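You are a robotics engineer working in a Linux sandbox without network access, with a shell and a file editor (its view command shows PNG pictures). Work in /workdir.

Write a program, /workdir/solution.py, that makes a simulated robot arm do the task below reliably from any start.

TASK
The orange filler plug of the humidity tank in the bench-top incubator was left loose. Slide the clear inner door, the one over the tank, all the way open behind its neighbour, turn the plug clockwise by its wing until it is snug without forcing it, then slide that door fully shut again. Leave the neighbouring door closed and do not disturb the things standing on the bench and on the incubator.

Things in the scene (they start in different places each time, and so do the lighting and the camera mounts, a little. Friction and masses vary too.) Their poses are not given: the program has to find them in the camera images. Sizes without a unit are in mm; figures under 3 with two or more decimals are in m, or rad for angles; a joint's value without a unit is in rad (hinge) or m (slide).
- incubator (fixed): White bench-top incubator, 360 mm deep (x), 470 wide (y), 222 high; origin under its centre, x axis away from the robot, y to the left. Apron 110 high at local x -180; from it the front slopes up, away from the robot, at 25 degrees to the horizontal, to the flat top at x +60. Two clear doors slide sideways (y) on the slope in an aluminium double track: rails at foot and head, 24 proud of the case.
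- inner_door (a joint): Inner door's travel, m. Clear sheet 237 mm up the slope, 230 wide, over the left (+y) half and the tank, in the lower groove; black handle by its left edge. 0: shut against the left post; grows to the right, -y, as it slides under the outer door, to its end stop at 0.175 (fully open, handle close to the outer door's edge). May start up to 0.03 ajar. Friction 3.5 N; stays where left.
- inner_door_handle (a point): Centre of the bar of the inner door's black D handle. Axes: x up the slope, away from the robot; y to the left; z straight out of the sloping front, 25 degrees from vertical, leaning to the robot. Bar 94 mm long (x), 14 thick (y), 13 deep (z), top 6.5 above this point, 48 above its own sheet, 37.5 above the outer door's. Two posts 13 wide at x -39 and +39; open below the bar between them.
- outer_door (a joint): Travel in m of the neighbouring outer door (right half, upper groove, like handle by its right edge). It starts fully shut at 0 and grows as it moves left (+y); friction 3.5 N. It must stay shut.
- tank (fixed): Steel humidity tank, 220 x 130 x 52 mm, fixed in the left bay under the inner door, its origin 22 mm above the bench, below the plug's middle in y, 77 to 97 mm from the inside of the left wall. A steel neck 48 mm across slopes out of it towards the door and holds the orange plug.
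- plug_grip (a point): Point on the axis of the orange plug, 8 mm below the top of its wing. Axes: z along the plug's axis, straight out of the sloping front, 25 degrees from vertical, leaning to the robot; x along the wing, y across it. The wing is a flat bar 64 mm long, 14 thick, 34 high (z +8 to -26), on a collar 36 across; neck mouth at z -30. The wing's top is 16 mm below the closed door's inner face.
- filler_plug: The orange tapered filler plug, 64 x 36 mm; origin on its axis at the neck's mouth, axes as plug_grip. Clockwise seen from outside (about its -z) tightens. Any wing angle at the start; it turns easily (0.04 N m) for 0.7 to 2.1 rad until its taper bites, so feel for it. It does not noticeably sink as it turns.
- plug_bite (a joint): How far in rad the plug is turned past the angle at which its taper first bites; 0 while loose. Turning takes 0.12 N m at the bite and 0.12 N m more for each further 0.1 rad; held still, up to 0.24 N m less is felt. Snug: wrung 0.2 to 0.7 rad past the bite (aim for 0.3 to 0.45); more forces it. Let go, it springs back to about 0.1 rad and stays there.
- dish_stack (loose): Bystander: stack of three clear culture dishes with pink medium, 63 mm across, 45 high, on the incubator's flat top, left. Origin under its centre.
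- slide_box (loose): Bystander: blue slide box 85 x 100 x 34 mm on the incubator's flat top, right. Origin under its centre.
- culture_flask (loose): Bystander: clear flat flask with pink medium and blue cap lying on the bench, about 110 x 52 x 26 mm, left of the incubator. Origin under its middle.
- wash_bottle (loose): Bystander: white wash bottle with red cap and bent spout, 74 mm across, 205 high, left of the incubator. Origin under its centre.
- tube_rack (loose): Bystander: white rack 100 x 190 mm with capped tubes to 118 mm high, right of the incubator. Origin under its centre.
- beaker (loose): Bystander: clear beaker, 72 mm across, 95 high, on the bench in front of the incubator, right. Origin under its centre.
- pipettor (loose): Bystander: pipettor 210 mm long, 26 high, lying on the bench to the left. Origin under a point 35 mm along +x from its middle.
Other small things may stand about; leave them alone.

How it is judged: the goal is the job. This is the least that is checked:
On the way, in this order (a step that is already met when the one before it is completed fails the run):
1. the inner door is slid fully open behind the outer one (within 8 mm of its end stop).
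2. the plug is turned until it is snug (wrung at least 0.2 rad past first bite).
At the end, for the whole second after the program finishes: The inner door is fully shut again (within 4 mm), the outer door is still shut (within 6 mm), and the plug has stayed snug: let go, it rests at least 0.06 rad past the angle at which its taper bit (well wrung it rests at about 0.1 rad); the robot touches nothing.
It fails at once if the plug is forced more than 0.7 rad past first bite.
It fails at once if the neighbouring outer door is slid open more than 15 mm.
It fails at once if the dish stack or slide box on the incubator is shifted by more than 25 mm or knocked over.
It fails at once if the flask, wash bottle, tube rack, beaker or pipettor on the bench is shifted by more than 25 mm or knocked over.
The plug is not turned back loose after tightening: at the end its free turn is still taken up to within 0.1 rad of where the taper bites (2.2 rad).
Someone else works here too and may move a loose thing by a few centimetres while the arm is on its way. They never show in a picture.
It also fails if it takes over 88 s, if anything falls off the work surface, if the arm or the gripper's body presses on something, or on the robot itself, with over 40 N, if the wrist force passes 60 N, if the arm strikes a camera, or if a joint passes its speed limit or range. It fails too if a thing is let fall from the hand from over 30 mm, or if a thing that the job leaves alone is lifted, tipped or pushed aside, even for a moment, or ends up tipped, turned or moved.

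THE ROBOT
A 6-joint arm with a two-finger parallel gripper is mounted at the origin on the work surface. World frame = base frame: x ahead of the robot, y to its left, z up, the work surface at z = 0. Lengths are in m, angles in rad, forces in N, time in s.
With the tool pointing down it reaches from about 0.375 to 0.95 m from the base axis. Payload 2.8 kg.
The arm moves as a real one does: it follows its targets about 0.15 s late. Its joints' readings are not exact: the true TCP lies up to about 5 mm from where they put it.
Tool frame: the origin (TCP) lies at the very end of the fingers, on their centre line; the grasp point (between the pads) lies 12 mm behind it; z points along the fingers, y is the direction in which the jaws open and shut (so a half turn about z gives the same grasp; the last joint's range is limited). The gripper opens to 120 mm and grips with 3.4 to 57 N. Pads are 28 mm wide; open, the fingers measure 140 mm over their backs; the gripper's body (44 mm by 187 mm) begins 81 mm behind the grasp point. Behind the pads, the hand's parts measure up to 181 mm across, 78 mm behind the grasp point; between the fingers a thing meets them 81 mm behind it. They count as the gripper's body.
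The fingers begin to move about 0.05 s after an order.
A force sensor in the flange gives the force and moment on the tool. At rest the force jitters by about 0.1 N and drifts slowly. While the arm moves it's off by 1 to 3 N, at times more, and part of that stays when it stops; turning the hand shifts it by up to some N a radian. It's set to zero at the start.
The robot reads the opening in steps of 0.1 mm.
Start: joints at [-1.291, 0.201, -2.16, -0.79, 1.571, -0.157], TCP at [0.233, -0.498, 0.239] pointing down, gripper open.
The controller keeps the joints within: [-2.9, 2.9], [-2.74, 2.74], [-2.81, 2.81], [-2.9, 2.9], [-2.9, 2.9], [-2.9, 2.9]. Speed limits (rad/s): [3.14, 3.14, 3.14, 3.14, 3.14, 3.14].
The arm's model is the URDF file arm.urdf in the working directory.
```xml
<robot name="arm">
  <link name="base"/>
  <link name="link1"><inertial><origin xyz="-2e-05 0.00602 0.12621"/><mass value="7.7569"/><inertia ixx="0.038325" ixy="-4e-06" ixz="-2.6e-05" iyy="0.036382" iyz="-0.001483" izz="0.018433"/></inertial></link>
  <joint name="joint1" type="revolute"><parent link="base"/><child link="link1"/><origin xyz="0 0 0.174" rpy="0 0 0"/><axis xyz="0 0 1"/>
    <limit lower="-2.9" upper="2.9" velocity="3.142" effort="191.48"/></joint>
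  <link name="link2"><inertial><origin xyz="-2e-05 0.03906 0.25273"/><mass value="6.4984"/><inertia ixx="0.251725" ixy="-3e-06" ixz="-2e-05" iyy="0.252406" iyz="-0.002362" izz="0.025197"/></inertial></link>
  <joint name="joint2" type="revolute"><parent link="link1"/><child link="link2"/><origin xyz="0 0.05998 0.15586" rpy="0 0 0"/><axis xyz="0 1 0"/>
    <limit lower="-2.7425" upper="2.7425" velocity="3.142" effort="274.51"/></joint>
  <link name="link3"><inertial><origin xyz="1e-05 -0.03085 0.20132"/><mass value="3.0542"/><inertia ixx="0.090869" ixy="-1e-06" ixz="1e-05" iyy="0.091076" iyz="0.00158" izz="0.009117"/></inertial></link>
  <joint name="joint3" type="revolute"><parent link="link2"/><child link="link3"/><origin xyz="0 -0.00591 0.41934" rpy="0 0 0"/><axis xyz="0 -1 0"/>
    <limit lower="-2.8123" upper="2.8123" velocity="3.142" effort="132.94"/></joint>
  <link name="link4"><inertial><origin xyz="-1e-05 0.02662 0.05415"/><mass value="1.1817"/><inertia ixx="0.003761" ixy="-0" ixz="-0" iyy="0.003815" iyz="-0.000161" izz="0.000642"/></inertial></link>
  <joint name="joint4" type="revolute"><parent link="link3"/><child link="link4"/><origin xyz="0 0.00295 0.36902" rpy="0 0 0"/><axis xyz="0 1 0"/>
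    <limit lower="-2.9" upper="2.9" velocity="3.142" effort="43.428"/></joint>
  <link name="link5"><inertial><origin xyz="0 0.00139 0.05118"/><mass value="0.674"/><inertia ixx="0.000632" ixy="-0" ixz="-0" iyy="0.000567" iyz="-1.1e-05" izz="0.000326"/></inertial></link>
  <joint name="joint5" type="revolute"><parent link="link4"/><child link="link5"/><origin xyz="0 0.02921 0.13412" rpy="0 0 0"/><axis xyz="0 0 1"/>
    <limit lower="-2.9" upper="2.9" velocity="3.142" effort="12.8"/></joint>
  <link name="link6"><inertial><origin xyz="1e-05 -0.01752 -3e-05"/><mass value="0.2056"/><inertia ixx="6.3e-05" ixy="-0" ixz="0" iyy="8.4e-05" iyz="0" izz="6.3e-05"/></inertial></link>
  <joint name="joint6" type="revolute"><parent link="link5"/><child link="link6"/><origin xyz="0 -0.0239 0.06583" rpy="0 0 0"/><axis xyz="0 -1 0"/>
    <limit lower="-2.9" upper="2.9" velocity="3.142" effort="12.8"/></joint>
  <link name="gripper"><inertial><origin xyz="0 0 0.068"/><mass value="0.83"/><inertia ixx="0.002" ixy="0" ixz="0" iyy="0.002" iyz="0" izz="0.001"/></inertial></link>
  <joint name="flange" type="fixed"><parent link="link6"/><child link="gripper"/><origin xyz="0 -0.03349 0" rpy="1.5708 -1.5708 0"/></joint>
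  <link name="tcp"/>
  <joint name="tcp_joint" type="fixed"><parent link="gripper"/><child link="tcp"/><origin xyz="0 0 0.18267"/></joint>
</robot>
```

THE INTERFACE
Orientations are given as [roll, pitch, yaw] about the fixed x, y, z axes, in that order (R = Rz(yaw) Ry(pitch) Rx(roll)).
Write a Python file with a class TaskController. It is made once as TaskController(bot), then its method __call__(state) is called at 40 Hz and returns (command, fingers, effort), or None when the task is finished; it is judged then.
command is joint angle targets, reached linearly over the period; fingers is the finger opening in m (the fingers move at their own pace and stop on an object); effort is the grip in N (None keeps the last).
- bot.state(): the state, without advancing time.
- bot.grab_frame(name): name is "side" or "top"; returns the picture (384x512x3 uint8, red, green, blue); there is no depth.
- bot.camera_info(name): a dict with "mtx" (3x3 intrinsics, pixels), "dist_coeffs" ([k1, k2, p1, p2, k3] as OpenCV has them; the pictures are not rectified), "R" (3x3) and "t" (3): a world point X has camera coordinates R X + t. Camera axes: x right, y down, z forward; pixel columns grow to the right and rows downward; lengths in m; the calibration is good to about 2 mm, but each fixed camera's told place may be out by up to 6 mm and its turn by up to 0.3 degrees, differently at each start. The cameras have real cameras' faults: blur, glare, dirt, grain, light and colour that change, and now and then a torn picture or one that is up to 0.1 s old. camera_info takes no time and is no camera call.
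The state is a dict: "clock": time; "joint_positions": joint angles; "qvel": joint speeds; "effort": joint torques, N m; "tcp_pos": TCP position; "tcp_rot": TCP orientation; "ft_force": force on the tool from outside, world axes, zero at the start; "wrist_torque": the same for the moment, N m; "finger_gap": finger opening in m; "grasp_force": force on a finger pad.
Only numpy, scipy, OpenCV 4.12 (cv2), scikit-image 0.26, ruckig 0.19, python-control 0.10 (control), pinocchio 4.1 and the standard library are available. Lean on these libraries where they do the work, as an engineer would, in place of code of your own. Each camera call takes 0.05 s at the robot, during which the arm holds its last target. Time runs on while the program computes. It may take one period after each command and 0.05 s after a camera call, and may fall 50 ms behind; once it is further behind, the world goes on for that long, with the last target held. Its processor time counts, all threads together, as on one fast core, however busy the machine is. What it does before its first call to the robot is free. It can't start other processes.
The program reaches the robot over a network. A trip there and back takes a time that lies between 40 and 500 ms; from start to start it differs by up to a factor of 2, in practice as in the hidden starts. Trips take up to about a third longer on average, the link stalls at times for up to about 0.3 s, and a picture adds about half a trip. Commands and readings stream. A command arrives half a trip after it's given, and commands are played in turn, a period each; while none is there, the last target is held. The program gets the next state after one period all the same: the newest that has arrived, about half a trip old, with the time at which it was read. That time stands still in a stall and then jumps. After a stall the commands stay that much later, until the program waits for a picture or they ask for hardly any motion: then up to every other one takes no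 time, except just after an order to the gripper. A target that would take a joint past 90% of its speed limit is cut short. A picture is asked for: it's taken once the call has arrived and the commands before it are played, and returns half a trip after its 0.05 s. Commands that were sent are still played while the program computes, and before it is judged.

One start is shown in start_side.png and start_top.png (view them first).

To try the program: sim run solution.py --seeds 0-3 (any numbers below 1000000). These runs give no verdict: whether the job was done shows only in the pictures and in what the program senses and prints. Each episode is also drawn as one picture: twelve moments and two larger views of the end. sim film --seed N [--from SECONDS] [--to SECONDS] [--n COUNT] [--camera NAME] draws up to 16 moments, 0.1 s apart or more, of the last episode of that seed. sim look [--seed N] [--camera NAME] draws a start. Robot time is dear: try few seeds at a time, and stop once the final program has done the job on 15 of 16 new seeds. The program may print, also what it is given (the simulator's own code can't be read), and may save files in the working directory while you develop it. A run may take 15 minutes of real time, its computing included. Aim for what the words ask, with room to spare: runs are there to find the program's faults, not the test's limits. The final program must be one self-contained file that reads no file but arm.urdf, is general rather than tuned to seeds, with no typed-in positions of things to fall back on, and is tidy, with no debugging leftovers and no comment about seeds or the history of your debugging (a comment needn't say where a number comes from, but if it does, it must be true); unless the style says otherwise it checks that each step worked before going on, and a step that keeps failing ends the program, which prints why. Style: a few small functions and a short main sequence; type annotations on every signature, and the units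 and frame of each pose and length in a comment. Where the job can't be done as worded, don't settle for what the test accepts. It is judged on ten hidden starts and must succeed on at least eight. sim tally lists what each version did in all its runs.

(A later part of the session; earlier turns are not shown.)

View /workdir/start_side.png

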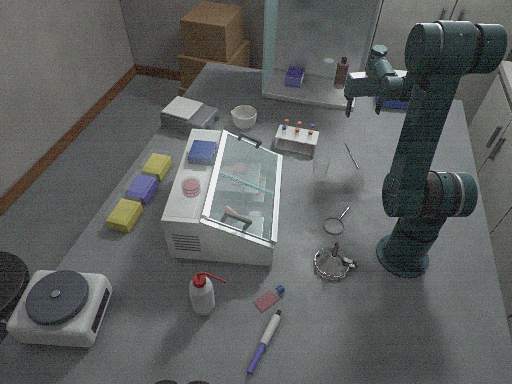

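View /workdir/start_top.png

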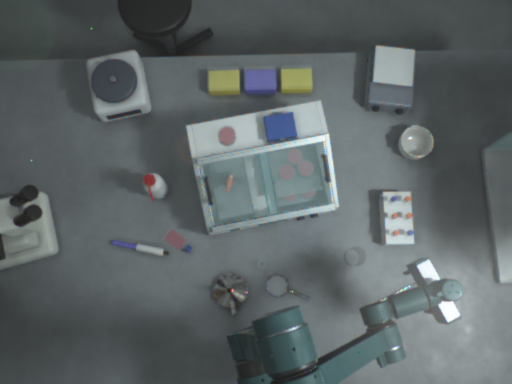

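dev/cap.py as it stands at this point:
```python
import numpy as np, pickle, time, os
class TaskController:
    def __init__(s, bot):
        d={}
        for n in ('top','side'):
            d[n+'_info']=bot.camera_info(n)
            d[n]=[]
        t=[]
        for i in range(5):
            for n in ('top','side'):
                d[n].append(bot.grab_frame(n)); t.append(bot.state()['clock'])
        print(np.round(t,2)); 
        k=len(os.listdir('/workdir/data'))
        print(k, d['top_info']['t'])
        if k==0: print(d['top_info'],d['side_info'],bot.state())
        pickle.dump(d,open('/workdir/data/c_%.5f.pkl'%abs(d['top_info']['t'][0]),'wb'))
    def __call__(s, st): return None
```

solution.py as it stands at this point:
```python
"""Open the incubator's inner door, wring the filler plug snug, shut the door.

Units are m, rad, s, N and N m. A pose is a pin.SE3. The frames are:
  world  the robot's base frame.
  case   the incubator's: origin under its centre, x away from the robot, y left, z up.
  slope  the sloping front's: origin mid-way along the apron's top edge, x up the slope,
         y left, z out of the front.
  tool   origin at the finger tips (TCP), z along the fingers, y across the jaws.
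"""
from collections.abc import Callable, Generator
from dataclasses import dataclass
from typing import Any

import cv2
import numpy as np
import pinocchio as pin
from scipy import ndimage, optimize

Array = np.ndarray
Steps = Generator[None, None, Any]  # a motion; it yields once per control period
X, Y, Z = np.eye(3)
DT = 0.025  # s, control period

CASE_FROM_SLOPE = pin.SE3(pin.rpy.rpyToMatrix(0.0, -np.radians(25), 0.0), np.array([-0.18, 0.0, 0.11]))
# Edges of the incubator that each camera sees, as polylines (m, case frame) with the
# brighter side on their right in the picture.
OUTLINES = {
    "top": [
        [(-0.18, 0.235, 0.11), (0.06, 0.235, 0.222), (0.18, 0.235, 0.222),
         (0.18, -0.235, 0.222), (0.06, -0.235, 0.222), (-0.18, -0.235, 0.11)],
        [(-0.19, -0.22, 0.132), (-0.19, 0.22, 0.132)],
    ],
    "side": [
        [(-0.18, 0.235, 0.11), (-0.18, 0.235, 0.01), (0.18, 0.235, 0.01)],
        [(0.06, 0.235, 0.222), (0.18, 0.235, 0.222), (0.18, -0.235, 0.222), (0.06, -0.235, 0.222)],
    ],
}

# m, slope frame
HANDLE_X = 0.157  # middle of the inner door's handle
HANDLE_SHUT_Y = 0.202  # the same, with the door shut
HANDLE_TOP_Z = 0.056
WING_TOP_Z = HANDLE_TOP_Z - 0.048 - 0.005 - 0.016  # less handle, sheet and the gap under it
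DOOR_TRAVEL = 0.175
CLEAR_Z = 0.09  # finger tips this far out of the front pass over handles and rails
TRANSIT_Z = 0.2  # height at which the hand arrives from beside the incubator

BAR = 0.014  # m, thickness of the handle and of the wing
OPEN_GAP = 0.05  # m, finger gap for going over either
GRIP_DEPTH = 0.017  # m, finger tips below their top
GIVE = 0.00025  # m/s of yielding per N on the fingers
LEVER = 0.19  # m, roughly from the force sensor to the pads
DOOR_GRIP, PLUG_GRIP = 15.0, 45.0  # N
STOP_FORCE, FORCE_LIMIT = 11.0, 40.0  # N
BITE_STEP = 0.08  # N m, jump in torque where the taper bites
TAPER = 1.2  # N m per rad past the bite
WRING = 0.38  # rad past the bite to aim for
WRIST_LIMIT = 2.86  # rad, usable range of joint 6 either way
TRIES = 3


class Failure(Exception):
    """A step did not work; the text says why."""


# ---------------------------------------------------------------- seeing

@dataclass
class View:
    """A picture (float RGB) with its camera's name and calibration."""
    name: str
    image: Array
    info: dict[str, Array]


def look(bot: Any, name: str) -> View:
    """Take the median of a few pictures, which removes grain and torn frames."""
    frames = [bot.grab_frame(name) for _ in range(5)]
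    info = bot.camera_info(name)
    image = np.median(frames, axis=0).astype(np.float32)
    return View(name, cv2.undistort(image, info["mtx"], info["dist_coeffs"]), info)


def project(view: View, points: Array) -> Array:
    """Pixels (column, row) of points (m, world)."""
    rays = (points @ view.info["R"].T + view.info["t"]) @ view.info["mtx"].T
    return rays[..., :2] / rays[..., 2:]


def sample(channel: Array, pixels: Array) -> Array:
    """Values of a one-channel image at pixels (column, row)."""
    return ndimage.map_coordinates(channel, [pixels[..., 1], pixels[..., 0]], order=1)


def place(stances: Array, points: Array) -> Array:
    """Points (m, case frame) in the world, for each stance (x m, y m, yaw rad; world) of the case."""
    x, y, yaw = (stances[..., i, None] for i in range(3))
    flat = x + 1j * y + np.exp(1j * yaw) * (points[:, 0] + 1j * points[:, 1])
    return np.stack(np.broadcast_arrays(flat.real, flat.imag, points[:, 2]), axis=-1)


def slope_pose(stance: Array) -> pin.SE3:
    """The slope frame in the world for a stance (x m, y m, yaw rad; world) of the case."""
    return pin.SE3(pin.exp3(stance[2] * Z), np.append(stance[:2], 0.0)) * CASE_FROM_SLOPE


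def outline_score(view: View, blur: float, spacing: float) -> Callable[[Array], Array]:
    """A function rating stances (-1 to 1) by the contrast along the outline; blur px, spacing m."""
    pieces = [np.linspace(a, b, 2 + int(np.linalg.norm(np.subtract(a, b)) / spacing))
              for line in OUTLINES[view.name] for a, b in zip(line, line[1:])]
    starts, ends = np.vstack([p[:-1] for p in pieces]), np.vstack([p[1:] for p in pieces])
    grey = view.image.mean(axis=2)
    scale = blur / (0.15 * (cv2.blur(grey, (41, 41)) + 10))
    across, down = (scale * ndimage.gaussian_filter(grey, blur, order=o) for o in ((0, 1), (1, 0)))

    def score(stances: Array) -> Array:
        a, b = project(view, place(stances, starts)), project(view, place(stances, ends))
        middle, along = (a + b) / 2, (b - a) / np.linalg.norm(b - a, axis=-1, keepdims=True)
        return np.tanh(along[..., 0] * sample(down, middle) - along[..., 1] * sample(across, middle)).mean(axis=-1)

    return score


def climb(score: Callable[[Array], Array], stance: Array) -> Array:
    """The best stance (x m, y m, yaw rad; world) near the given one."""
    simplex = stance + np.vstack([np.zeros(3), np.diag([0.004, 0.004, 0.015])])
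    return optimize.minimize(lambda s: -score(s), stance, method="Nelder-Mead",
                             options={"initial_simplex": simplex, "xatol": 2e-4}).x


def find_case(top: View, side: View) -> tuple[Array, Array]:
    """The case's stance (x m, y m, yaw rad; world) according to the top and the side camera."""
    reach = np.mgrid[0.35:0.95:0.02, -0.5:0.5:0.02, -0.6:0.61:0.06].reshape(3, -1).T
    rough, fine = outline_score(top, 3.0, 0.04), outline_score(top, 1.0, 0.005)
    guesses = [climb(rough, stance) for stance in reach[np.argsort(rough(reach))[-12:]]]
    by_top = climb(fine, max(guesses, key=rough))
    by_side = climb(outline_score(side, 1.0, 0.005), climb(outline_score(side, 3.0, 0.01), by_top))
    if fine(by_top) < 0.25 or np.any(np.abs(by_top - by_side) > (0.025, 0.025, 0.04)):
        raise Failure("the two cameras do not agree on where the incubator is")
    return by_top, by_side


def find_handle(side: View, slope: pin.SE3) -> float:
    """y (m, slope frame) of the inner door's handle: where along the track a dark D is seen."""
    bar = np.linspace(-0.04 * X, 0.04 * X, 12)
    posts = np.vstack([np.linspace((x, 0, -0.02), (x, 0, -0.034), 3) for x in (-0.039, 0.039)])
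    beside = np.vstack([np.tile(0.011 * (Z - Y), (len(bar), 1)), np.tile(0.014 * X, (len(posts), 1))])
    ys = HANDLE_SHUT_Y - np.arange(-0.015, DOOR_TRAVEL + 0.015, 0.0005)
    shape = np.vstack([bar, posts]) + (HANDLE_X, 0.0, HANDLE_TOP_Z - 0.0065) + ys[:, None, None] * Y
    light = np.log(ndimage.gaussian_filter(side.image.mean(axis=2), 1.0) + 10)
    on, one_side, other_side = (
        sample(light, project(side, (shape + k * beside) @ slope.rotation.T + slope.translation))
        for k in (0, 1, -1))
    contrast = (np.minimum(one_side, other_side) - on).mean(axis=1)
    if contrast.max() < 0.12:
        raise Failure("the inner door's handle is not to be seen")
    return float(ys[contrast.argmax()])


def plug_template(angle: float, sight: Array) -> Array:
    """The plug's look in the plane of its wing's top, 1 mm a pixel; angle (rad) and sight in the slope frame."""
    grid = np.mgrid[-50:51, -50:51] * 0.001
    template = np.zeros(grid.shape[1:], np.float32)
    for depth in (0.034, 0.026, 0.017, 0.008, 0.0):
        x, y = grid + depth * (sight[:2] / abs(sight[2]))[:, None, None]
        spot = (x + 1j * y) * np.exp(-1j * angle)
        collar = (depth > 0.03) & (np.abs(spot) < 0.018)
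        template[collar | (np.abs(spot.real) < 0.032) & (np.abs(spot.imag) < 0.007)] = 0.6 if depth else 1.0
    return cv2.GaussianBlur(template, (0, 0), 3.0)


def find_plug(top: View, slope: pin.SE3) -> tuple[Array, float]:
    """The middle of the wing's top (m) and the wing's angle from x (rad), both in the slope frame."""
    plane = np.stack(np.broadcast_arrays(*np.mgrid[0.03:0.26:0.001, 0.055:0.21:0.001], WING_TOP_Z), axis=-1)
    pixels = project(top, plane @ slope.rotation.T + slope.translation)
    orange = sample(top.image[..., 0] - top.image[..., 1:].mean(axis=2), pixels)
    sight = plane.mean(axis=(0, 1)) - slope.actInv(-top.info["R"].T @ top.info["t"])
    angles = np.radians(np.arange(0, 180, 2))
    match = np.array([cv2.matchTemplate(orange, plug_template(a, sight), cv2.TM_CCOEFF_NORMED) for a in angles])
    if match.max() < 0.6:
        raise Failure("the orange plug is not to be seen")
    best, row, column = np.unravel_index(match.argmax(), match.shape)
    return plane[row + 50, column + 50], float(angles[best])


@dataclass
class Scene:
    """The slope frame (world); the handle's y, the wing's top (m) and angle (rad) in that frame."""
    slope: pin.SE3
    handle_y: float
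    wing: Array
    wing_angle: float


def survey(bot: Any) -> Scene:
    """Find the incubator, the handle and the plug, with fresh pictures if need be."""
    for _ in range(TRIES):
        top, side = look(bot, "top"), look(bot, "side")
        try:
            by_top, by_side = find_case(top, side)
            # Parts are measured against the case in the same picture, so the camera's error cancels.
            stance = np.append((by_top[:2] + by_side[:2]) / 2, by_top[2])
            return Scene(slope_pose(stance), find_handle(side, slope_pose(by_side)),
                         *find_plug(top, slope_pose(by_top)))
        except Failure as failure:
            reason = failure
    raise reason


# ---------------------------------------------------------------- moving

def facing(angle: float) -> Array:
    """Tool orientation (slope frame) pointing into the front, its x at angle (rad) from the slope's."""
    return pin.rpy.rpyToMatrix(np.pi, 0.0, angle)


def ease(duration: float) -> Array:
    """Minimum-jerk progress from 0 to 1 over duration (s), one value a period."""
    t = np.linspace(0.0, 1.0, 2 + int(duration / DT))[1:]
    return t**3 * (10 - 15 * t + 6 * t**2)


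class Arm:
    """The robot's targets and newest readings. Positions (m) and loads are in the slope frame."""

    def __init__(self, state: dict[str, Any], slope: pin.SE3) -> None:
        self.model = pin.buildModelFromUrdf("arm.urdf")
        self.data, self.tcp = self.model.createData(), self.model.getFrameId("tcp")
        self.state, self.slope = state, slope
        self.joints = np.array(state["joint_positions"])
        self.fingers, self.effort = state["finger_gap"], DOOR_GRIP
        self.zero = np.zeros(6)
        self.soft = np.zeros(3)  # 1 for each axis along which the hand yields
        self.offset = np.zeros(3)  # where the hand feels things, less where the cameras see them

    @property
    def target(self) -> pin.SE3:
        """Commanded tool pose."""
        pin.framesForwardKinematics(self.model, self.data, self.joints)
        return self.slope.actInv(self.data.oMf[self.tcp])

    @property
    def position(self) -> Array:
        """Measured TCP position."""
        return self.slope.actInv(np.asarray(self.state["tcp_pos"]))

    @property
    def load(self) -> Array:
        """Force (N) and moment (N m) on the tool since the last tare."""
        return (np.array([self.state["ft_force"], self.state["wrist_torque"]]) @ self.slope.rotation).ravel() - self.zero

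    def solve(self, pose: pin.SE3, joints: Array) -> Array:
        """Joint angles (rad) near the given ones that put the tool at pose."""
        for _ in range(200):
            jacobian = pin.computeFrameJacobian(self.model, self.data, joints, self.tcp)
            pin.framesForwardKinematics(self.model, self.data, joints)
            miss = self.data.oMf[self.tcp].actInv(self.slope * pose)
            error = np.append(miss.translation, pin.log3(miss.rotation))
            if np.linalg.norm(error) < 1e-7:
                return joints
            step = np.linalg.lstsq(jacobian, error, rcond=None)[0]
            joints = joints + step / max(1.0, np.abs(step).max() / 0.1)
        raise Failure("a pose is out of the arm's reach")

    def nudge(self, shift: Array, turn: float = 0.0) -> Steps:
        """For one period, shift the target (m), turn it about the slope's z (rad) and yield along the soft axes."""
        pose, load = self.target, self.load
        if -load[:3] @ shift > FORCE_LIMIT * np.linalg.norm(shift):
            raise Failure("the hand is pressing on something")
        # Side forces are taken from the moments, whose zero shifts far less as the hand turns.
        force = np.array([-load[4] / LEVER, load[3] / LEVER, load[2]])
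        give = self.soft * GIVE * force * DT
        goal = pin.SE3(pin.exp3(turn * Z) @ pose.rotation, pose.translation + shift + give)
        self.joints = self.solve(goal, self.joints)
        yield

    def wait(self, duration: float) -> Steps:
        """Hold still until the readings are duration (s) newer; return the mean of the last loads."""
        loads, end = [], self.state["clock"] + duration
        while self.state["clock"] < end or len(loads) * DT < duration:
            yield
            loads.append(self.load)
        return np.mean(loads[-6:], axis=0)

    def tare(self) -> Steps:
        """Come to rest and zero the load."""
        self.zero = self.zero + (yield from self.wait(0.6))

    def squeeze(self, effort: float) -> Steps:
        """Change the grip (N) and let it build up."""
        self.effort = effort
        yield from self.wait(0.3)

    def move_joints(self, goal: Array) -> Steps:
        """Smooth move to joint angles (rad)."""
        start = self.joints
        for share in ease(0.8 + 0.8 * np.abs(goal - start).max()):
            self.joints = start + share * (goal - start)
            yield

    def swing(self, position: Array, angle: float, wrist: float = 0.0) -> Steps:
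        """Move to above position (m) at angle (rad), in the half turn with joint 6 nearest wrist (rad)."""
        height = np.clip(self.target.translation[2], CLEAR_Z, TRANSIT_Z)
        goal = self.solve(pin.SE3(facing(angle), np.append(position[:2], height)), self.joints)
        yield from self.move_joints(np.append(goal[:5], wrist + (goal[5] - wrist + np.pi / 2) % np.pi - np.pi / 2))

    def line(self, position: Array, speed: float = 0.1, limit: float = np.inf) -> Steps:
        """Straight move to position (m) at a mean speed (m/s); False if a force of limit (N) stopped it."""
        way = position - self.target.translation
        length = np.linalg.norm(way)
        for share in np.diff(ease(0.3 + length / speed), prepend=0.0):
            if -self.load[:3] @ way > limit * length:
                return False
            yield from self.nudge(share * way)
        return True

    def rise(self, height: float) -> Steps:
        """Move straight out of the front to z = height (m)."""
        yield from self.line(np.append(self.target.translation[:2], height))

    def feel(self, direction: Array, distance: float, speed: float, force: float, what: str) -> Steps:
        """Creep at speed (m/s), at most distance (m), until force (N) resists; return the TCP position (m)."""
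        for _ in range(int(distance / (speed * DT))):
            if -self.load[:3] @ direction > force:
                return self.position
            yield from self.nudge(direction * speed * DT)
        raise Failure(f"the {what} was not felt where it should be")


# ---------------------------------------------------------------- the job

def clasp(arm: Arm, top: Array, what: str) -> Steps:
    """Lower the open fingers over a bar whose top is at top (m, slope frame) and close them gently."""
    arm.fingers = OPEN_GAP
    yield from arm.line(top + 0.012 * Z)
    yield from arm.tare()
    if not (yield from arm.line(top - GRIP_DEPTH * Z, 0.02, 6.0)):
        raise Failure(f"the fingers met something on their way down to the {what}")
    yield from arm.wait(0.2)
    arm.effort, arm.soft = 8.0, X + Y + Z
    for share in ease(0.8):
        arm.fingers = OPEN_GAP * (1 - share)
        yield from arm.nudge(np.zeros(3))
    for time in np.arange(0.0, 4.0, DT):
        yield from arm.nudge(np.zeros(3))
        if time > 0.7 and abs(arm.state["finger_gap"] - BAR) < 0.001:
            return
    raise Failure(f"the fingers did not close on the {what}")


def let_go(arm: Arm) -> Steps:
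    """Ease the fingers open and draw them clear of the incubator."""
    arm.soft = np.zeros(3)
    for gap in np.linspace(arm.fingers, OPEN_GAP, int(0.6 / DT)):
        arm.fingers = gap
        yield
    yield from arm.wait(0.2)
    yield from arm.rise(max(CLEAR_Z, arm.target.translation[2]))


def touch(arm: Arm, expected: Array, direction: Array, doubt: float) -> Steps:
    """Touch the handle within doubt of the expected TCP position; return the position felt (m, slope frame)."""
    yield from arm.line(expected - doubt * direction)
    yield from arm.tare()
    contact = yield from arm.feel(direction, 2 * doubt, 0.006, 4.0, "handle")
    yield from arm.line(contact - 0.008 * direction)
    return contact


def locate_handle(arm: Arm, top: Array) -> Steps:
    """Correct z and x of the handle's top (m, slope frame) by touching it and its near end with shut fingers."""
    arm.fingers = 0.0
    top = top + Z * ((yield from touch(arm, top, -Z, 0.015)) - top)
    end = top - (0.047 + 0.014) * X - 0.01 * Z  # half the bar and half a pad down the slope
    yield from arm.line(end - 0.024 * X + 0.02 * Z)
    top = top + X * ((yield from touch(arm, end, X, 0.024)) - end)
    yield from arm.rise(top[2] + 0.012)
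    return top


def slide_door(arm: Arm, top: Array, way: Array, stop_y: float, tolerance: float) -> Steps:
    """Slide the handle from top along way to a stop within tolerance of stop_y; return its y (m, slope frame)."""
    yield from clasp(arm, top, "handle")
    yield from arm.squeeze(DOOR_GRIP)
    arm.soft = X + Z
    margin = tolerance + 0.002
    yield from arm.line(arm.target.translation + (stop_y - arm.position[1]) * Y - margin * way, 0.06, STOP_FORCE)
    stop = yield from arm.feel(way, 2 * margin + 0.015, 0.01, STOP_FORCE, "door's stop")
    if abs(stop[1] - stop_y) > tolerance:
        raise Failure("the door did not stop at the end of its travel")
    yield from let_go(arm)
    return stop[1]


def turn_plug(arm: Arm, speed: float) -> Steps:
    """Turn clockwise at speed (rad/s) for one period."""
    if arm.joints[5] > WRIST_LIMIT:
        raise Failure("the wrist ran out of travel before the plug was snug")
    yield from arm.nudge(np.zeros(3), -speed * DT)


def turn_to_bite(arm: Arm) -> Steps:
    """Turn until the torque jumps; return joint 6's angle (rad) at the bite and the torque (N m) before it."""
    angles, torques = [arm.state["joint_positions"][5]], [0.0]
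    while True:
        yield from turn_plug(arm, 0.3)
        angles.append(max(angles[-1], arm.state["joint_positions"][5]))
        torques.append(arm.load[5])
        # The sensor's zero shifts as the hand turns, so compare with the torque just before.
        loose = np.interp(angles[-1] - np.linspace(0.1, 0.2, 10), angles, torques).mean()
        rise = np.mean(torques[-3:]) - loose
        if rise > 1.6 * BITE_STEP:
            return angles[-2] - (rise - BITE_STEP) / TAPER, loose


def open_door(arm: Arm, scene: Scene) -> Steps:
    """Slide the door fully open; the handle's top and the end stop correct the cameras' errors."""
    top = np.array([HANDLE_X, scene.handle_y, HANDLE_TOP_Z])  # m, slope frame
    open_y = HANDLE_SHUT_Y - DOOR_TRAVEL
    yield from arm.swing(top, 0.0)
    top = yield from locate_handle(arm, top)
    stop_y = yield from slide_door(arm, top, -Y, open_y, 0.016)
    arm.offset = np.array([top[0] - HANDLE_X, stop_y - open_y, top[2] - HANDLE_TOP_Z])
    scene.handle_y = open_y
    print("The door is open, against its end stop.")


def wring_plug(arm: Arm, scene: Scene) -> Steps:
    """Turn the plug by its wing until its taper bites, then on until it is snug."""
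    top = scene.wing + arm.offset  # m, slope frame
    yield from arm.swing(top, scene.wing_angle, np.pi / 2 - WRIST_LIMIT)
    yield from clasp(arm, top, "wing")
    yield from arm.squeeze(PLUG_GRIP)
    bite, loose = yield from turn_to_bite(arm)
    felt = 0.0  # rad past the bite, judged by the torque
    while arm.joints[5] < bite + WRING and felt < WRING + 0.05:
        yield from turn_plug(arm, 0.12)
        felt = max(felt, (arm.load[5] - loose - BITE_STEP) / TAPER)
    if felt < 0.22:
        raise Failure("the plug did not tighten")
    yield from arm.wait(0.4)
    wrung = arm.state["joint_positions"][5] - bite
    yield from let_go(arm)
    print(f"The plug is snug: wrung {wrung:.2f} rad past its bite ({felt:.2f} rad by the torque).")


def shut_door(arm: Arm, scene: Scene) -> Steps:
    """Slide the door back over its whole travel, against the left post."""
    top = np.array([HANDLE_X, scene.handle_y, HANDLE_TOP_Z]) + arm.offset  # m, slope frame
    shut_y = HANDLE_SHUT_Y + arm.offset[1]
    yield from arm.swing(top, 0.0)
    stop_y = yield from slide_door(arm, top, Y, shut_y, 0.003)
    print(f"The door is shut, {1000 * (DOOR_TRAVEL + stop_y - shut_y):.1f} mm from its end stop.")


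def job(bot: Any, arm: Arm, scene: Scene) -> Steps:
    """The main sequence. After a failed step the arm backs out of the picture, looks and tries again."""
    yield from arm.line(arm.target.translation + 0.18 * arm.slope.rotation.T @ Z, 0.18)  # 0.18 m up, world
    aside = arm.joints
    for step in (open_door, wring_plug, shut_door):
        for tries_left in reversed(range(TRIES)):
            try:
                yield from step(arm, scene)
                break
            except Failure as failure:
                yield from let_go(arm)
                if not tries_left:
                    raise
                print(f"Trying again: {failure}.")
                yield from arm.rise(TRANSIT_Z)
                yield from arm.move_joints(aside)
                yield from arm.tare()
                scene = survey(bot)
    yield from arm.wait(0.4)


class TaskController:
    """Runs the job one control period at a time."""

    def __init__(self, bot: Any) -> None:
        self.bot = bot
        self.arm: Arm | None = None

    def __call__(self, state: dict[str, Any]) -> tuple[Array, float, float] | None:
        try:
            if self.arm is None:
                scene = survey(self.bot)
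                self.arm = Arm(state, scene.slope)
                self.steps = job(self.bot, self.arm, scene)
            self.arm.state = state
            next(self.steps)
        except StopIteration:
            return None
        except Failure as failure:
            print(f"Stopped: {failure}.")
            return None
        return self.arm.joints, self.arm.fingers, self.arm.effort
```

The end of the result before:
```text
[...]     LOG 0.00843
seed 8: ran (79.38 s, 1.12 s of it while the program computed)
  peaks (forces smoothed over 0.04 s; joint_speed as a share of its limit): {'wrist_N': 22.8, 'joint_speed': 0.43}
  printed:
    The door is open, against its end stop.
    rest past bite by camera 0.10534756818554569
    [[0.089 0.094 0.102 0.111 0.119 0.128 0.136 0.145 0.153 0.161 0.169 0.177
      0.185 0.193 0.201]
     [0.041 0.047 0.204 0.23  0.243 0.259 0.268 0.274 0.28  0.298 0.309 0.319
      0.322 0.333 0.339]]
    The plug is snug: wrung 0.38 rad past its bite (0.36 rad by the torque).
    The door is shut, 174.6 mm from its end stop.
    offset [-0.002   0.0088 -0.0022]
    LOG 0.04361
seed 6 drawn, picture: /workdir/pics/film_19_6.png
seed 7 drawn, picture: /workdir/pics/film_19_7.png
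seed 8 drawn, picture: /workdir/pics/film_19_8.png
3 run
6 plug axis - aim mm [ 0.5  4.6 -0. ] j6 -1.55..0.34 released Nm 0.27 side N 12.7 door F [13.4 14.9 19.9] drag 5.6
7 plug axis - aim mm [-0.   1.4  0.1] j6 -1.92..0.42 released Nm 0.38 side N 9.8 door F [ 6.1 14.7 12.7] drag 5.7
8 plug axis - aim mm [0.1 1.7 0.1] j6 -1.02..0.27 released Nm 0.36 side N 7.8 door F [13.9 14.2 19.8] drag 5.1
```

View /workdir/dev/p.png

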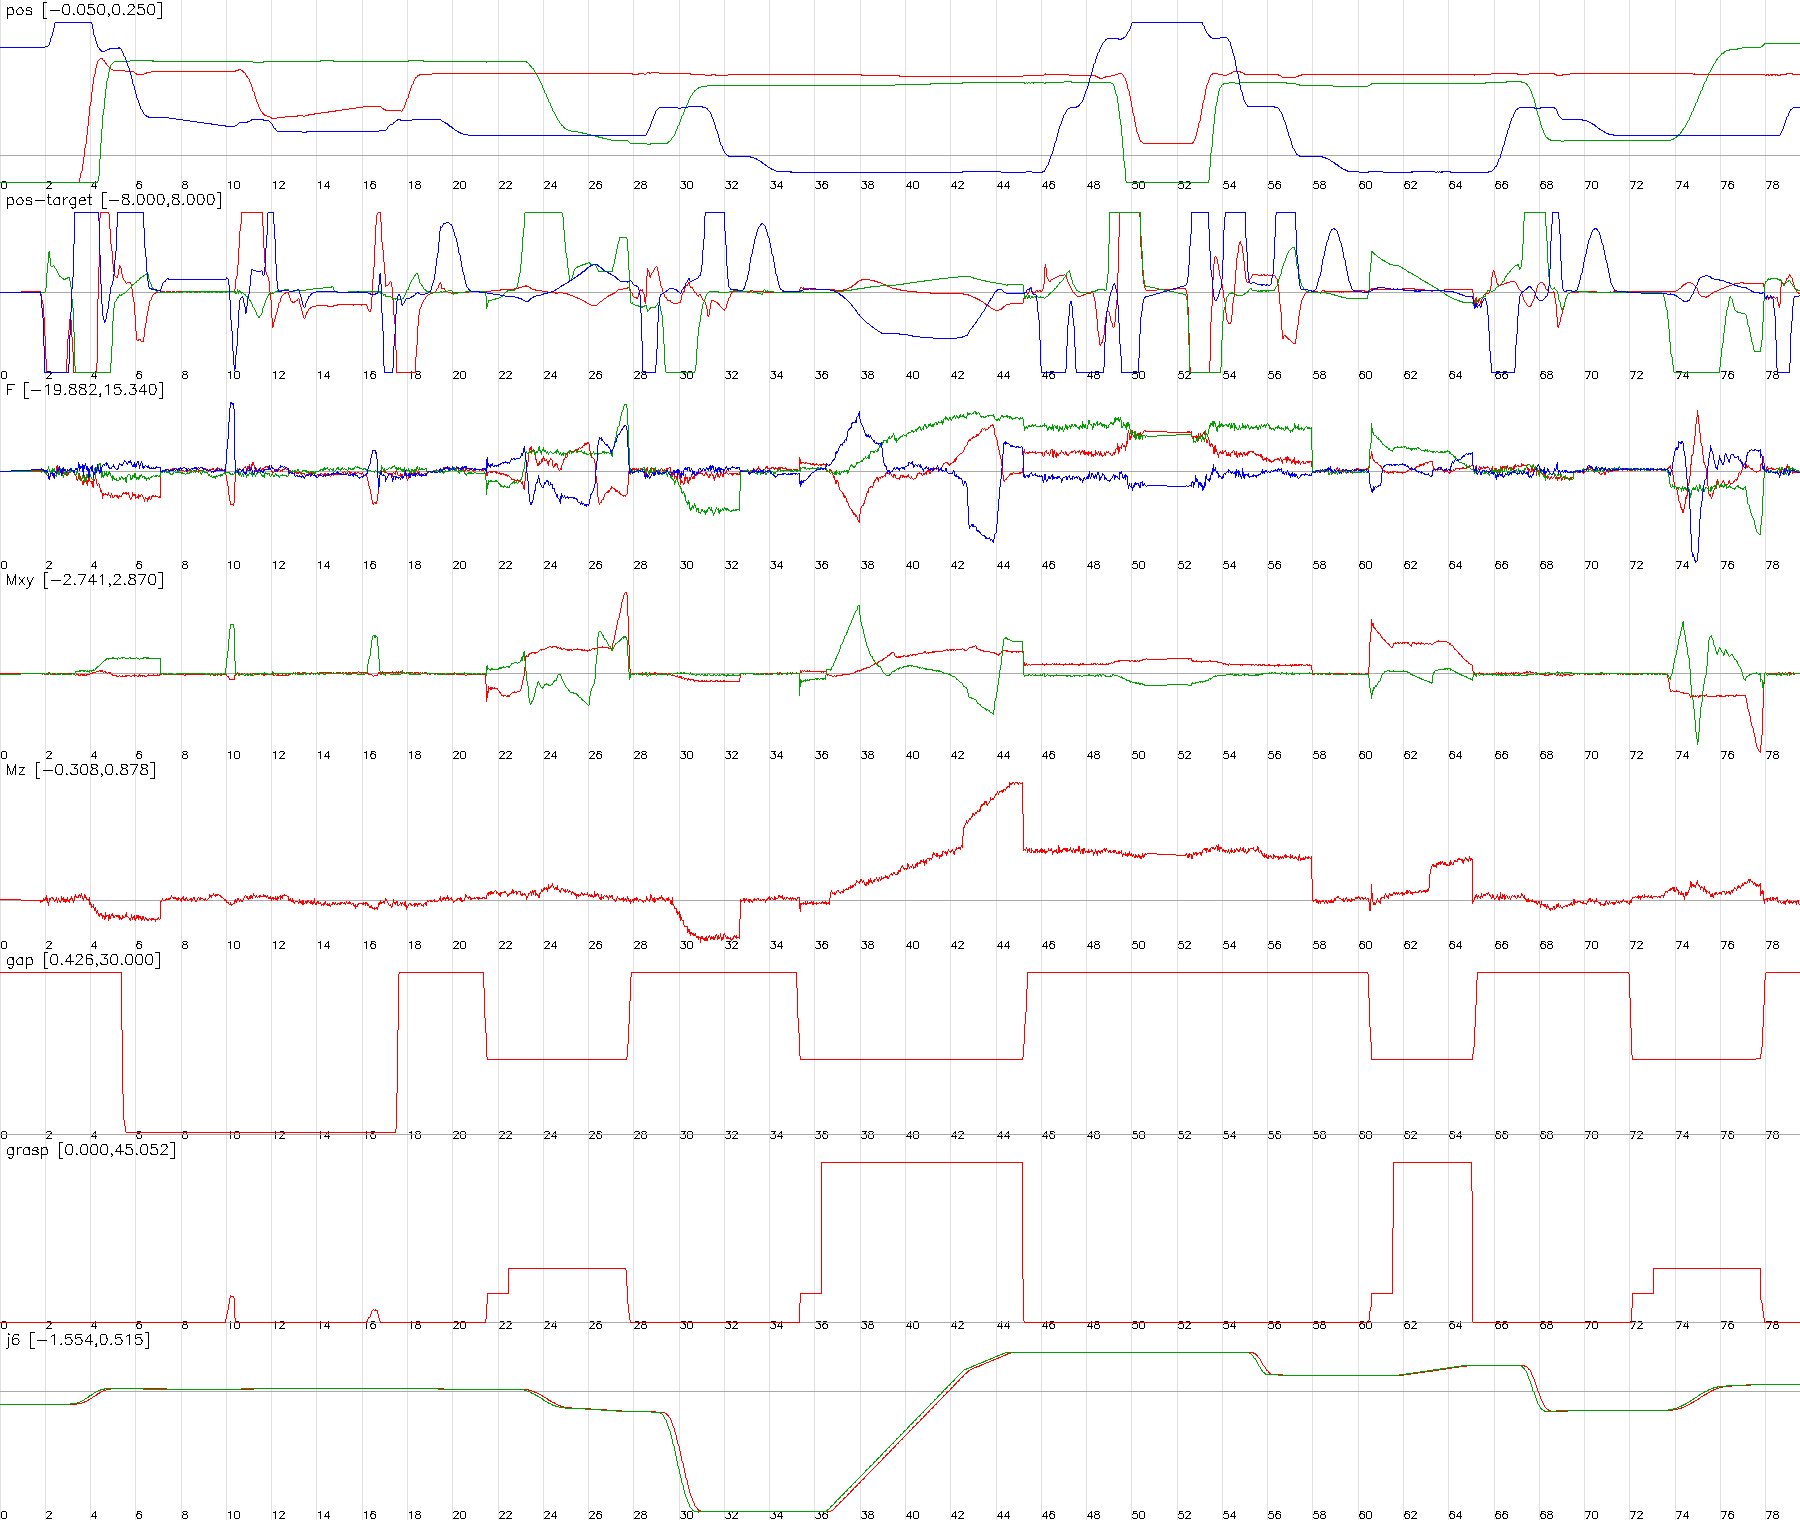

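```bash
cd /workdir; python3 - <<'E'
s=open('solution.py').read()
def rep(a,b):
    global s
    assert s.count(a)==1,a
    s=s.replace(a,b)
i=s.index("    felt = 0.0");j=s.index("    wrung = arm")
s=s[:i]+'''    peak = loose
    while arm.joints[5] < bite + WRING and peak - loose < BITE_STEP + TAPER * WRING:
        yield from turn_plug(arm, 0.12)
        peak = max(peak, arm.load[5])
    held = yield from arm.wait(0.4)
    felt = (max(peak, held[5]) - loose - BITE_STEP) / TAPER  # rad past the bite, judged by the torque
    if felt < 0.22:
        raise Failure("the plug did not tighten")
'''+s[j:]
rep("WRING = 0.38","WRING = 0.39");rep("15.0, 45.0","12.0, 45.0");rep("far less","less")
rep('''.tare()
                scene''','''.tare()
                scene''')
open('solution.py','w').write(s)
E
sim run dev/cap.py --seeds 20-51 >/dev/null; python3 dev/tv.py data/c_*.pkl; sed -n 36,66p solution.py; sed -n '/^class Scene/,$p' solution.py
```

```text
fine 0.70 con 0.35 match 0.95 data/c_0.00213.pkl [ 0.6449 -0.1057  0.0501] [ 0.0075  0.0038 -0.0043] 0.1815 [0.156 0.119] 1.99 0.69
fine 0.75 con 0.30 match 0.97 data/c_0.00230.pkl [ 0.6193 -0.0893  0.0346] [-0.0086  0.0029 -0.0035] 0.2045 [0.154 0.136] 1.43 0.59
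fine 0.68 con 0.47 match 0.95 data/c_0.00260.pkl [ 0.6121 -0.1397 -0.0424] [-0.0031 -0.     -0.0008] 0.2015 [0.155 0.121] 0.28 0.62
fine 0.64 con 0.48 match 0.82 data/c_0.00300.pkl [ 0.6766 -0.1036 -0.1067] [ 0.0046 -0.0109 -0.0182] 0.1815 [0.157 0.134] 2.2 0.57
fine 0.68 con 0.40 match 0.97 data/c_0.00391.pkl [ 0.6231 -0.0818  0.0048] [-0.0094  0.0182 -0.0094] 0.2 [0.157 0.13 ] 0.63 0.56
fine 0.73 con 0.46 match 0.96 data/c_0.00428.pkl [ 0.6637 -0.1349  0.0406] [-0.0034 -0.0066 -0.0068] 0.2055 [0.156 0.121] 0.49 0.58
fine 0.66 con 0.38 match 0.97 data/c_0.00431.pkl [ 0.6588 -0.0272 -0.1646] [ 0.0001  0.0059 -0.0057] 0.178 [0.157 0.125] 0.98 0.62
fine 0.82 con 0.40 match 0.96 data/c_0.00759.pkl [ 0.6621 -0.1151  0.0209] [ 0.0083 -0.0018 -0.0111] 0.196 [0.153 0.131] 0.24 0.58
fine 0.51 con 0.57 match 0.98 data/c_0.00822.pkl [ 0.6644 -0.0587 -0.1559] [ 0.0168  0.0074 -0.0176] 0.2015 [0.154 0.138] 2.41 0.6
fine 0.56 con 0.44 match 0.90 data/c_0.00854.pkl [ 0.6329 -0.1235 -0.0581] [-0.0066 -0.0031 -0.0061] 0.1775 [0.153 0.121] 2.86 0.59
fine 0.59 con 0.38 match 0.97 data/c_0.00918.pkl [ 0.6585 -0.047   0.1156] [-0.0144  0.0137 -0.001 ] 0.194 [0.157 0.127] 0.91 0.65
fine 0.65 con 0.28 match 0.97 data/c_0.00923.pkl [ 0.6342 -0.0724 -0.0911] [ 0.0033 -0.0016 -0.0079] 0.1835 [0.157 0.126] 1.08 0.58
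fine 0.73 con 0.65 match 0.93 data/c_0.00986.pkl [ 0.6337 -0.0446 -0.1056] [ 0.0031  0.009  -0.0116] 0.1835 [0.158 0.137] 1.05 0.58
fine 0.61 con 0.64 match 0.93 data/c_0.01002.pkl [ 0.6319 -0.118   0.0504] [ 0.0029 -0.0005 -0.0114] 0.192 [0.152 0.135] 0.73 0.59
fine 0.65 con 0.47 match 0.93 data/c_0.01012.pkl [ 0.6323 -0.1111  0.0691] [-0.0095  0.0003 -0.0195] 0.1865 [0.154 0.128] 2.37 0.6
fine 0.59 con 0.65 match 0.85 data/c_0.01155.pkl [ 0.6187 -0.0606 -0.067 ] [-0.003   0.0102 -0.0175] 0.177 [0.155 0.137] 3.04 0.56
fine 0.66 con 0.56 match 0.96 data/c_0.01332.pkl [ 0.6651 -0.0987 -0.1073] [ 0.0033  0.0062 -0.0205] 0.183 [0.154 0.122] 0.14 0.57
fine 0.60 con 0.40 match 0.98 data/c_0.01388.pkl [ 0.6527 -0.1083 -0.0612] [ 0.0076 -0.0047 -0.0045] 0.204 [0.156 0.135] 2.97 0.66
fine 0.90 con 0.48 match 0.94 data/c_0.01466.pkl [ 0.6262 -0.0968 -0.1116] [ 0.0013 -0.0023 -0.0122] 0.1785 [0.156 0.129] 0.91 0.59
fine 0.81 con 0.51 match 0.97 data/c_0.01485.pkl [ 0.6484 -0.1316  0.1231] [ 0.0032  0.0095 -0.0014] 0.1965 [0.153 0.124] 2.9 0.58
fine 0.71 con 0.60 match 0.96 data/c_0.01565.pkl [ 0.6318 -0.1331 -0.1624] [ 0.002  -0.0065 -0.0151] 0.176 [0.155 0.118] 0.35 0.56
fine 0.61 con 0.27 match 0.76 data/c_0.01760.pkl [ 0.6414 -0.0784 -0.0686] [-0.0007  0.0014 -0.0119] 0.1765 [0.157 0.131] 1.68 0.64
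fine 0.79 con 0.47 match 0.96 data/c_0.01904.pkl [ 0.6539 -0.044   0.1712] [-0.0001 -0.0014 -0.0024] 0.2005 [0.154 0.132] 2.83 0.56
fine 0.61 con 0.45 match 0.98 data/c_0.01908.pkl [ 0.6753 -0.1312 -0.0963] [ 0.0118  0.0077 -0.0068] 0.2065 [0.155 0.121] 2.13 0.54
fine 0.63 con 0.54 match 0.98 data/c_0.02031.pkl [ 0.6516 -0.0659 -0.1466] [ 0.0014 -0.0007 -0.0206] 0.2015 [0.157 0.136] 1.61 0.56
fine 0.73 con 0.46 match 0.87 data/c_0.02231.pkl [ 0.6474 -0.1109  0.1372] [ 0.0056 -0.0035 -0.0013] 0.1765 [0.156 0.129] 1.92 0.62
fine 0.77 con 0.22 match 0.97 data/c_0.02455.pkl [ 0.6734 -0.1312 -0.0115] [ 0.0124  0.0069 -0.02  ] 0.185 [0.155 0.122] 1.82 0.6
fine 0.55 con 0.49 match 0.96 data/c_0.02756.pkl [ 0.6621 -0.0674 -0.1726] [-0.0014  0.0057 -0.0081] 0.197 [0.153 0.121] 0.7 0.59
fine 0.63 con 0.53 match 0.96 data/c_0.02994.pkl [ 0.6122 -0.0434  0.0567] [ 0.0067 -0.0068  0.0026] 0.188 [0.155 0.134] 2.83 0.56
fine 0.71 con 0.59 match 0.97 data/c_0.03173.pkl [ 0.6253 -0.0928  0.0072] [-0.0075 -0.0021 -0.0118] 0.183 [0.155 0.122] 2.02 0.58
fine 0.72 con 0.49 match 0.92 data/c_0.04085.pkl [ 0.6169 -0.0971 -0.034 ] [-0.0039  0.0011 -0.0026] 0.179 [0.155 0.127] 2.2 0.59
fine 0.75 con 0.35 match 0.96 data/c_0.04319.pkl [ 0.6582 -0.0916  0.0718] [-0.002  -0.003  -0.0099] 0.2045 [0.155 0.138] 0.0 0.65
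    ],
}

# m, slope frame
HANDLE_X = 0.157  # middle of the inner door's handle
HANDLE_SHUT_Y = 0.202  # the same, with the door shut
HANDLE_TOP_Z = 0.056
WING_TOP_Z = HANDLE_TOP_Z - 0.048 - 0.005 - 0.016  # less handle, sheet and the gap under it
DOOR_TRAVEL = 0.175
CLEAR_Z = 0.09  # finger tips this far out of the front pass over handles and rails
TRANSIT_Z = 0.2  # height at which the hand arrives from beside the incubator

BAR = 0.014  # m, thickness of the handle and of the wing
OPEN_GAP = 0.05  # m, finger gap for going over either
GRIP_DEPTH = 0.017  # m, finger tips below their top
GIVE = 0.00025  # m/s of yielding per N on the fingers
LEVER = 0.19  # m, roughly from the force sensor to the pads
DOOR_GRIP, PLUG_GRIP = 12.0, 45.0  # N
STOP_FORCE, FORCE_LIMIT = 11.0, 40.0  # N
BITE_STEP = 0.08  # N m, jump in torque where the taper bites
TAPER = 1.2  # N m per rad past the bite
WRING = 0.39  # rad past the bite to aim for
WRIST_LIMIT = 2.86  # rad, usable range of joint 6 either way
TRIES = 3


class Failure(Exception):
    """A step did not work; the text says why."""


# ---------------------------------------------------------------- seeing
class Scene:
    """The slope frame (world); the handle's y, the wing's top (m) and angle (rad) in that frame."""
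    slope: pin.SE3
    handle_y: float
    wing: Array
    wing_angle: float


def survey(bot: Any) -> Scene:
    """Find the incubator, the handle and the plug, with fresh pictures if need be."""
    for _ in range(TRIES):
        top, side = look(bot, "top"), look(bot, "side")
        try:
            by_top, by_side = find_case(top, side)
            # Parts are measured against the case in the same picture, so the camera's error cancels.
            stance = np.append((by_top[:2] + by_side[:2]) / 2, by_top[2])
            return Scene(slope_pose(stance), find_handle(side, slope_pose(by_side)),
                         *find_plug(top, slope_pose(by_top)))
        except Failure as failure:
            reason = failure
    raise reason


# ---------------------------------------------------------------- moving

def facing(angle: float) -> Array:
    """Tool orientation (slope frame) pointing into the front, its x at angle (rad) from the slope's."""
    return pin.rpy.rpyToMatrix(np.pi, 0.0, angle)


def ease(duration: float) -> Array:
    """Minimum-jerk progress from 0 to 1 over duration (s), one value a period."""
    t = np.linspace(0.0, 1.0, 2 + int(duration / DT))[1:]
    return t**3 * (10 - 15 * t + 6 * t**2)


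class Arm:
    """The robot's targets and newest readings. Positions (m) and loads are in the slope frame."""

    def __init__(self, state: dict[str, Any], slope: pin.SE3) -> None:
        self.model = pin.buildModelFromUrdf("arm.urdf")
        self.data, self.tcp = self.model.createData(), self.model.getFrameId("tcp")
        self.state, self.slope = state, slope
        self.joints = np.array(state["joint_positions"])
        self.fingers, self.effort = state["finger_gap"], DOOR_GRIP
        self.zero = np.zeros(6)
        self.soft = np.zeros(3)  # 1 for each axis along which the hand yields
        self.offset = np.zeros(3)  # where the hand feels things, less where the cameras see them

    @property
    def target(self) -> pin.SE3:
        """Commanded tool pose."""
        pin.framesForwardKinematics(self.model, self.data, self.joints)
        return self.slope.actInv(self.data.oMf[self.tcp])

    @property
    def position(self) -> Array:
        """Measured TCP position."""
        return self.slope.actInv(np.asarray(self.state["tcp_pos"]))

    @property
    def load(self) -> Array:
        """Force (N) and moment (N m) on the tool since the last tare."""
        return (np.array([self.state["ft_force"], self.state["wrist_torque"]]) @ self.slope.rotation).ravel() - self.zero

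    def solve(self, pose: pin.SE3, joints: Array) -> Array:
        """Joint angles (rad) near the given ones that put the tool at pose."""
        for _ in range(200):
            jacobian = pin.computeFrameJacobian(self.model, self.data, joints, self.tcp)
            pin.framesForwardKinematics(self.model, self.data, joints)
            miss = self.data.oMf[self.tcp].actInv(self.slope * pose)
            error = np.append(miss.translation, pin.log3(miss.rotation))
            if np.linalg.norm(error) < 1e-7:
                return joints
            step = np.linalg.lstsq(jacobian, error, rcond=None)[0]
            joints = joints + step / max(1.0, np.abs(step).max() / 0.1)
        raise Failure("a pose is out of the arm's reach")

    def nudge(self, shift: Array, turn: float = 0.0) -> Steps:
        """For one period, shift the target (m), turn it about the slope's z (rad) and yield along the soft axes."""
        pose, load = self.target, self.load
        if -load[:3] @ shift > FORCE_LIMIT * np.linalg.norm(shift):
            raise Failure("the hand is pressing on something")
        # Side forces are taken from the moments, whose zero shifts less as the hand turns.
        force = np.array([-load[4] / LEVER, load[3] / LEVER, load[2]])
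        give = self.soft * GIVE * force * DT
        goal = pin.SE3(pin.exp3(turn * Z) @ pose.rotation, pose.translation + shift + give)
        self.joints = self.solve(goal, self.joints)
        yield

    def wait(self, duration: float) -> Steps:
        """Hold still until the readings are duration (s) newer; return the mean of the last loads."""
        loads, end = [], self.state["clock"] + duration
        while self.state["clock"] < end or len(loads) * DT < duration:
            yield
            loads.append(self.load)
        return np.mean(loads[-6:], axis=0)

    def tare(self) -> Steps:
        """Come to rest and zero the load."""
        self.zero = self.zero + (yield from self.wait(0.6))

    def squeeze(self, effort: float) -> Steps:
        """Change the grip (N) and let it build up."""
        self.effort = effort
        yield from self.wait(0.3)

    def move_joints(self, goal: Array) -> Steps:
        """Smooth move to joint angles (rad)."""
        start = self.joints
        for share in ease(0.8 + 0.8 * np.abs(goal - start).max()):
            self.joints = start + share * (goal - start)
            yield

    def swing(self, position: Array, angle: float, wrist: float = 0.0) -> Steps:
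        """Move to above position (m) at angle (rad), in the half turn with joint 6 nearest wrist (rad)."""
        height = np.clip(self.target.translation[2], CLEAR_Z, TRANSIT_Z)
        goal = self.solve(pin.SE3(facing(angle), np.append(position[:2], height)), self.joints)
        yield from self.move_joints(np.append(goal[:5], wrist + (goal[5] - wrist + np.pi / 2) % np.pi - np.pi / 2))

    def line(self, position: Array, speed: float = 0.1, limit: float = np.inf) -> Steps:
        """Straight move to position (m) at a mean speed (m/s); False if a force of limit (N) stopped it."""
        way = position - self.target.translation
        length = np.linalg.norm(way)
        for share in np.diff(ease(0.3 + length / speed), prepend=0.0):
            if -self.load[:3] @ way > limit * length:
                return False
            yield from self.nudge(share * way)
        return True

    def rise(self, height: float) -> Steps:
        """Move straight out of the front to z = height (m)."""
        yield from self.line(np.append(self.target.translation[:2], height))

    def feel(self, direction: Array, distance: float, speed: float, force: float, what: str) -> Steps:
        """Creep at speed (m/s), at most distance (m), until force (N) resists; return the TCP position (m)."""
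        for _ in range(int(distance / (speed * DT))):
            if -self.load[:3] @ direction > force:
                return self.position
            yield from self.nudge(direction * speed * DT)
        raise Failure(f"the {what} was not felt where it should be")


# ---------------------------------------------------------------- the job

def clasp(arm: Arm, top: Array, what: str) -> Steps:
    """Lower the open fingers over a bar whose top is at top (m, slope frame) and close them gently."""
    arm.fingers = OPEN_GAP
    yield from arm.line(top + 0.012 * Z)
    yield from arm.tare()
    if not (yield from arm.line(top - GRIP_DEPTH * Z, 0.02, 6.0)):
        raise Failure(f"the fingers met something on their way down to the {what}")
    yield from arm.wait(0.2)
    arm.effort, arm.soft = 8.0, X + Y + Z
    for share in ease(0.8):
        arm.fingers = OPEN_GAP * (1 - share)
        yield from arm.nudge(np.zeros(3))
    for time in np.arange(0.0, 4.0, DT):
        yield from arm.nudge(np.zeros(3))
        if time > 0.7 and abs(arm.state["finger_gap"] - BAR) < 0.001:
            return
    raise Failure(f"the fingers did not close on the {what}")


def let_go(arm: Arm) -> Steps:
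    """Ease the fingers open and draw them clear of the incubator."""
    arm.soft = np.zeros(3)
    for gap in np.linspace(arm.fingers, OPEN_GAP, int(0.6 / DT)):
        arm.fingers = gap
        yield
    yield from arm.wait(0.2)
    yield from arm.rise(max(CLEAR_Z, arm.target.translation[2]))


def touch(arm: Arm, expected: Array, direction: Array, doubt: float) -> Steps:
    """Touch the handle within doubt of the expected TCP position; return the position felt (m, slope frame)."""
    yield from arm.line(expected - doubt * direction)
    yield from arm.tare()
    contact = yield from arm.feel(direction, 2 * doubt, 0.006, 4.0, "handle")
    yield from arm.line(contact - 0.008 * direction)
    return contact


def locate_handle(arm: Arm, top: Array) -> Steps:
    """Correct z and x of the handle's top (m, slope frame) by touching it and its near end with shut fingers."""
    arm.fingers = 0.0
    top = top + Z * ((yield from touch(arm, top, -Z, 0.015)) - top)
    end = top - (0.047 + 0.014) * X - 0.01 * Z  # half the bar and half a pad down the slope
    yield from arm.line(end - 0.024 * X + 0.02 * Z)
    top = top + X * ((yield from touch(arm, end, X, 0.024)) - end)
    yield from arm.rise(top[2] + 0.012)
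    return top


def slide_door(arm: Arm, top: Array, way: Array, stop_y: float, tolerance: float) -> Steps:
    """Slide the handle from top along way to a stop within tolerance of stop_y; return its y (m, slope frame)."""
    yield from clasp(arm, top, "handle")
    yield from arm.squeeze(DOOR_GRIP)
    arm.soft = X + Z
    margin = tolerance + 0.002
    yield from arm.line(arm.target.translation + (stop_y - arm.position[1]) * Y - margin * way, 0.06, STOP_FORCE)
    stop = yield from arm.feel(way, 2 * margin + 0.015, 0.01, STOP_FORCE, "door's stop")
    if abs(stop[1] - stop_y) > tolerance:
        raise Failure("the door did not stop at the end of its travel")
    yield from let_go(arm)
    return stop[1]


def turn_plug(arm: Arm, speed: float) -> Steps:
    """Turn clockwise at speed (rad/s) for one period."""
    if arm.joints[5] > WRIST_LIMIT:
        raise Failure("the wrist ran out of travel before the plug was snug")
    yield from arm.nudge(np.zeros(3), -speed * DT)


def turn_to_bite(arm: Arm) -> Steps:
    """Turn until the torque jumps; return joint 6's angle (rad) at the bite and the torque (N m) before it."""
    angles, torques = [arm.state["joint_positions"][5]], [0.0]
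    while True:
        yield from turn_plug(arm, 0.3)
        angles.append(max(angles[-1], arm.state["joint_positions"][5]))
        torques.append(arm.load[5])
        # The sensor's zero shifts as the hand turns, so compare with the torque just before.
        loose = np.interp(angles[-1] - np.linspace(0.1, 0.2, 10), angles, torques).mean()
        rise = np.mean(torques[-3:]) - loose
        if rise > 1.6 * BITE_STEP:
            return angles[-2] - (rise - BITE_STEP) / TAPER, loose


def open_door(arm: Arm, scene: Scene) -> Steps:
    """Slide the door fully open; the handle's top and the end stop correct the cameras' errors."""
    top = np.array([HANDLE_X, scene.handle_y, HANDLE_TOP_Z])  # m, slope frame
    open_y = HANDLE_SHUT_Y - DOOR_TRAVEL
    yield from arm.swing(top, 0.0)
    top = yield from locate_handle(arm, top)
    stop_y = yield from slide_door(arm, top, -Y, open_y, 0.016)
    arm.offset = np.array([top[0] - HANDLE_X, stop_y - open_y, top[2] - HANDLE_TOP_Z])
    scene.handle_y = open_y
    print("The door is open, against its end stop.")


def wring_plug(arm: Arm, scene: Scene) -> Steps:
    """Turn the plug by its wing until its taper bites, then on until it is snug."""
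    top = scene.wing + arm.offset  # m, slope frame
    yield from arm.swing(top, scene.wing_angle, np.pi / 2 - WRIST_LIMIT)
    yield from clasp(arm, top, "wing")
    yield from arm.squeeze(PLUG_GRIP)
    bite, loose = yield from turn_to_bite(arm)
    peak = loose
    while arm.joints[5] < bite + WRING and peak - loose < BITE_STEP + TAPER * WRING:
        yield from turn_plug(arm, 0.12)
        peak = max(peak, arm.load[5])
    held = yield from arm.wait(0.4)
    felt = (max(peak, held[5]) - loose - BITE_STEP) / TAPER  # rad past the bite, judged by the torque
    if felt < 0.22:
        raise Failure("the plug did not tighten")
    wrung = arm.state["joint_positions"][5] - bite
    yield from let_go(arm)
    print(f"The plug is snug: wrung {wrung:.2f} rad past its bite ({felt:.2f} rad by the torque).")


def shut_door(arm: Arm, scene: Scene) -> Steps:
    """Slide the door back over its whole travel, against the left post."""
    top = np.array([HANDLE_X, scene.handle_y, HANDLE_TOP_Z]) + arm.offset  # m, slope frame
    shut_y = HANDLE_SHUT_Y + arm.offset[1]
    yield from arm.swing(top, 0.0)
    stop_y = yield from slide_door(arm, top, Y, shut_y, 0.003)
    print(f"The door is shut, {1000 * (DOOR_TRAVEL + stop_y - shut_y):.1f} mm from its end stop.")


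def job(bot: Any, arm: Arm, scene: Scene) -> Steps:
    """The main sequence. After a failed step the arm backs out of the picture, looks and tries again."""
    yield from arm.line(arm.target.translation + 0.18 * arm.slope.rotation.T @ Z, 0.18)  # 0.18 m up, world
    aside = arm.joints
    for step in (open_door, wring_plug, shut_door):
        for tries_left in reversed(range(TRIES)):
            try:
                yield from step(arm, scene)
                break
            except Failure as failure:
                yield from let_go(arm)
                if not tries_left:
                    raise
                print(f"Trying again: {failure}.")
                yield from arm.rise(TRANSIT_Z)
                yield from arm.move_joints(aside)
                yield from arm.tare()
                scene = survey(bot)
    yield from arm.wait(0.4)


class TaskController:
    """Runs the job one control period at a time."""

    def __init__(self, bot: Any) -> None:
        self.bot = bot
        self.arm: Arm | None = None

    def __call__(self, state: dict[str, Any]) -> tuple[Array, float, float] | None:
        try:
            if self.arm is None:
                scene = survey(self.bot)
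                self.arm = Arm(state, scene.slope)
                self.steps = job(self.bot, self.arm, scene)
            self.arm.state = state
            next(self.steps)
        except StopIteration:
            return None
        except Failure as failure:
            print(f"Stopped: {failure}.")
            return None
        return self.arm.joints, self.arm.fingers, self.arm.effort
```

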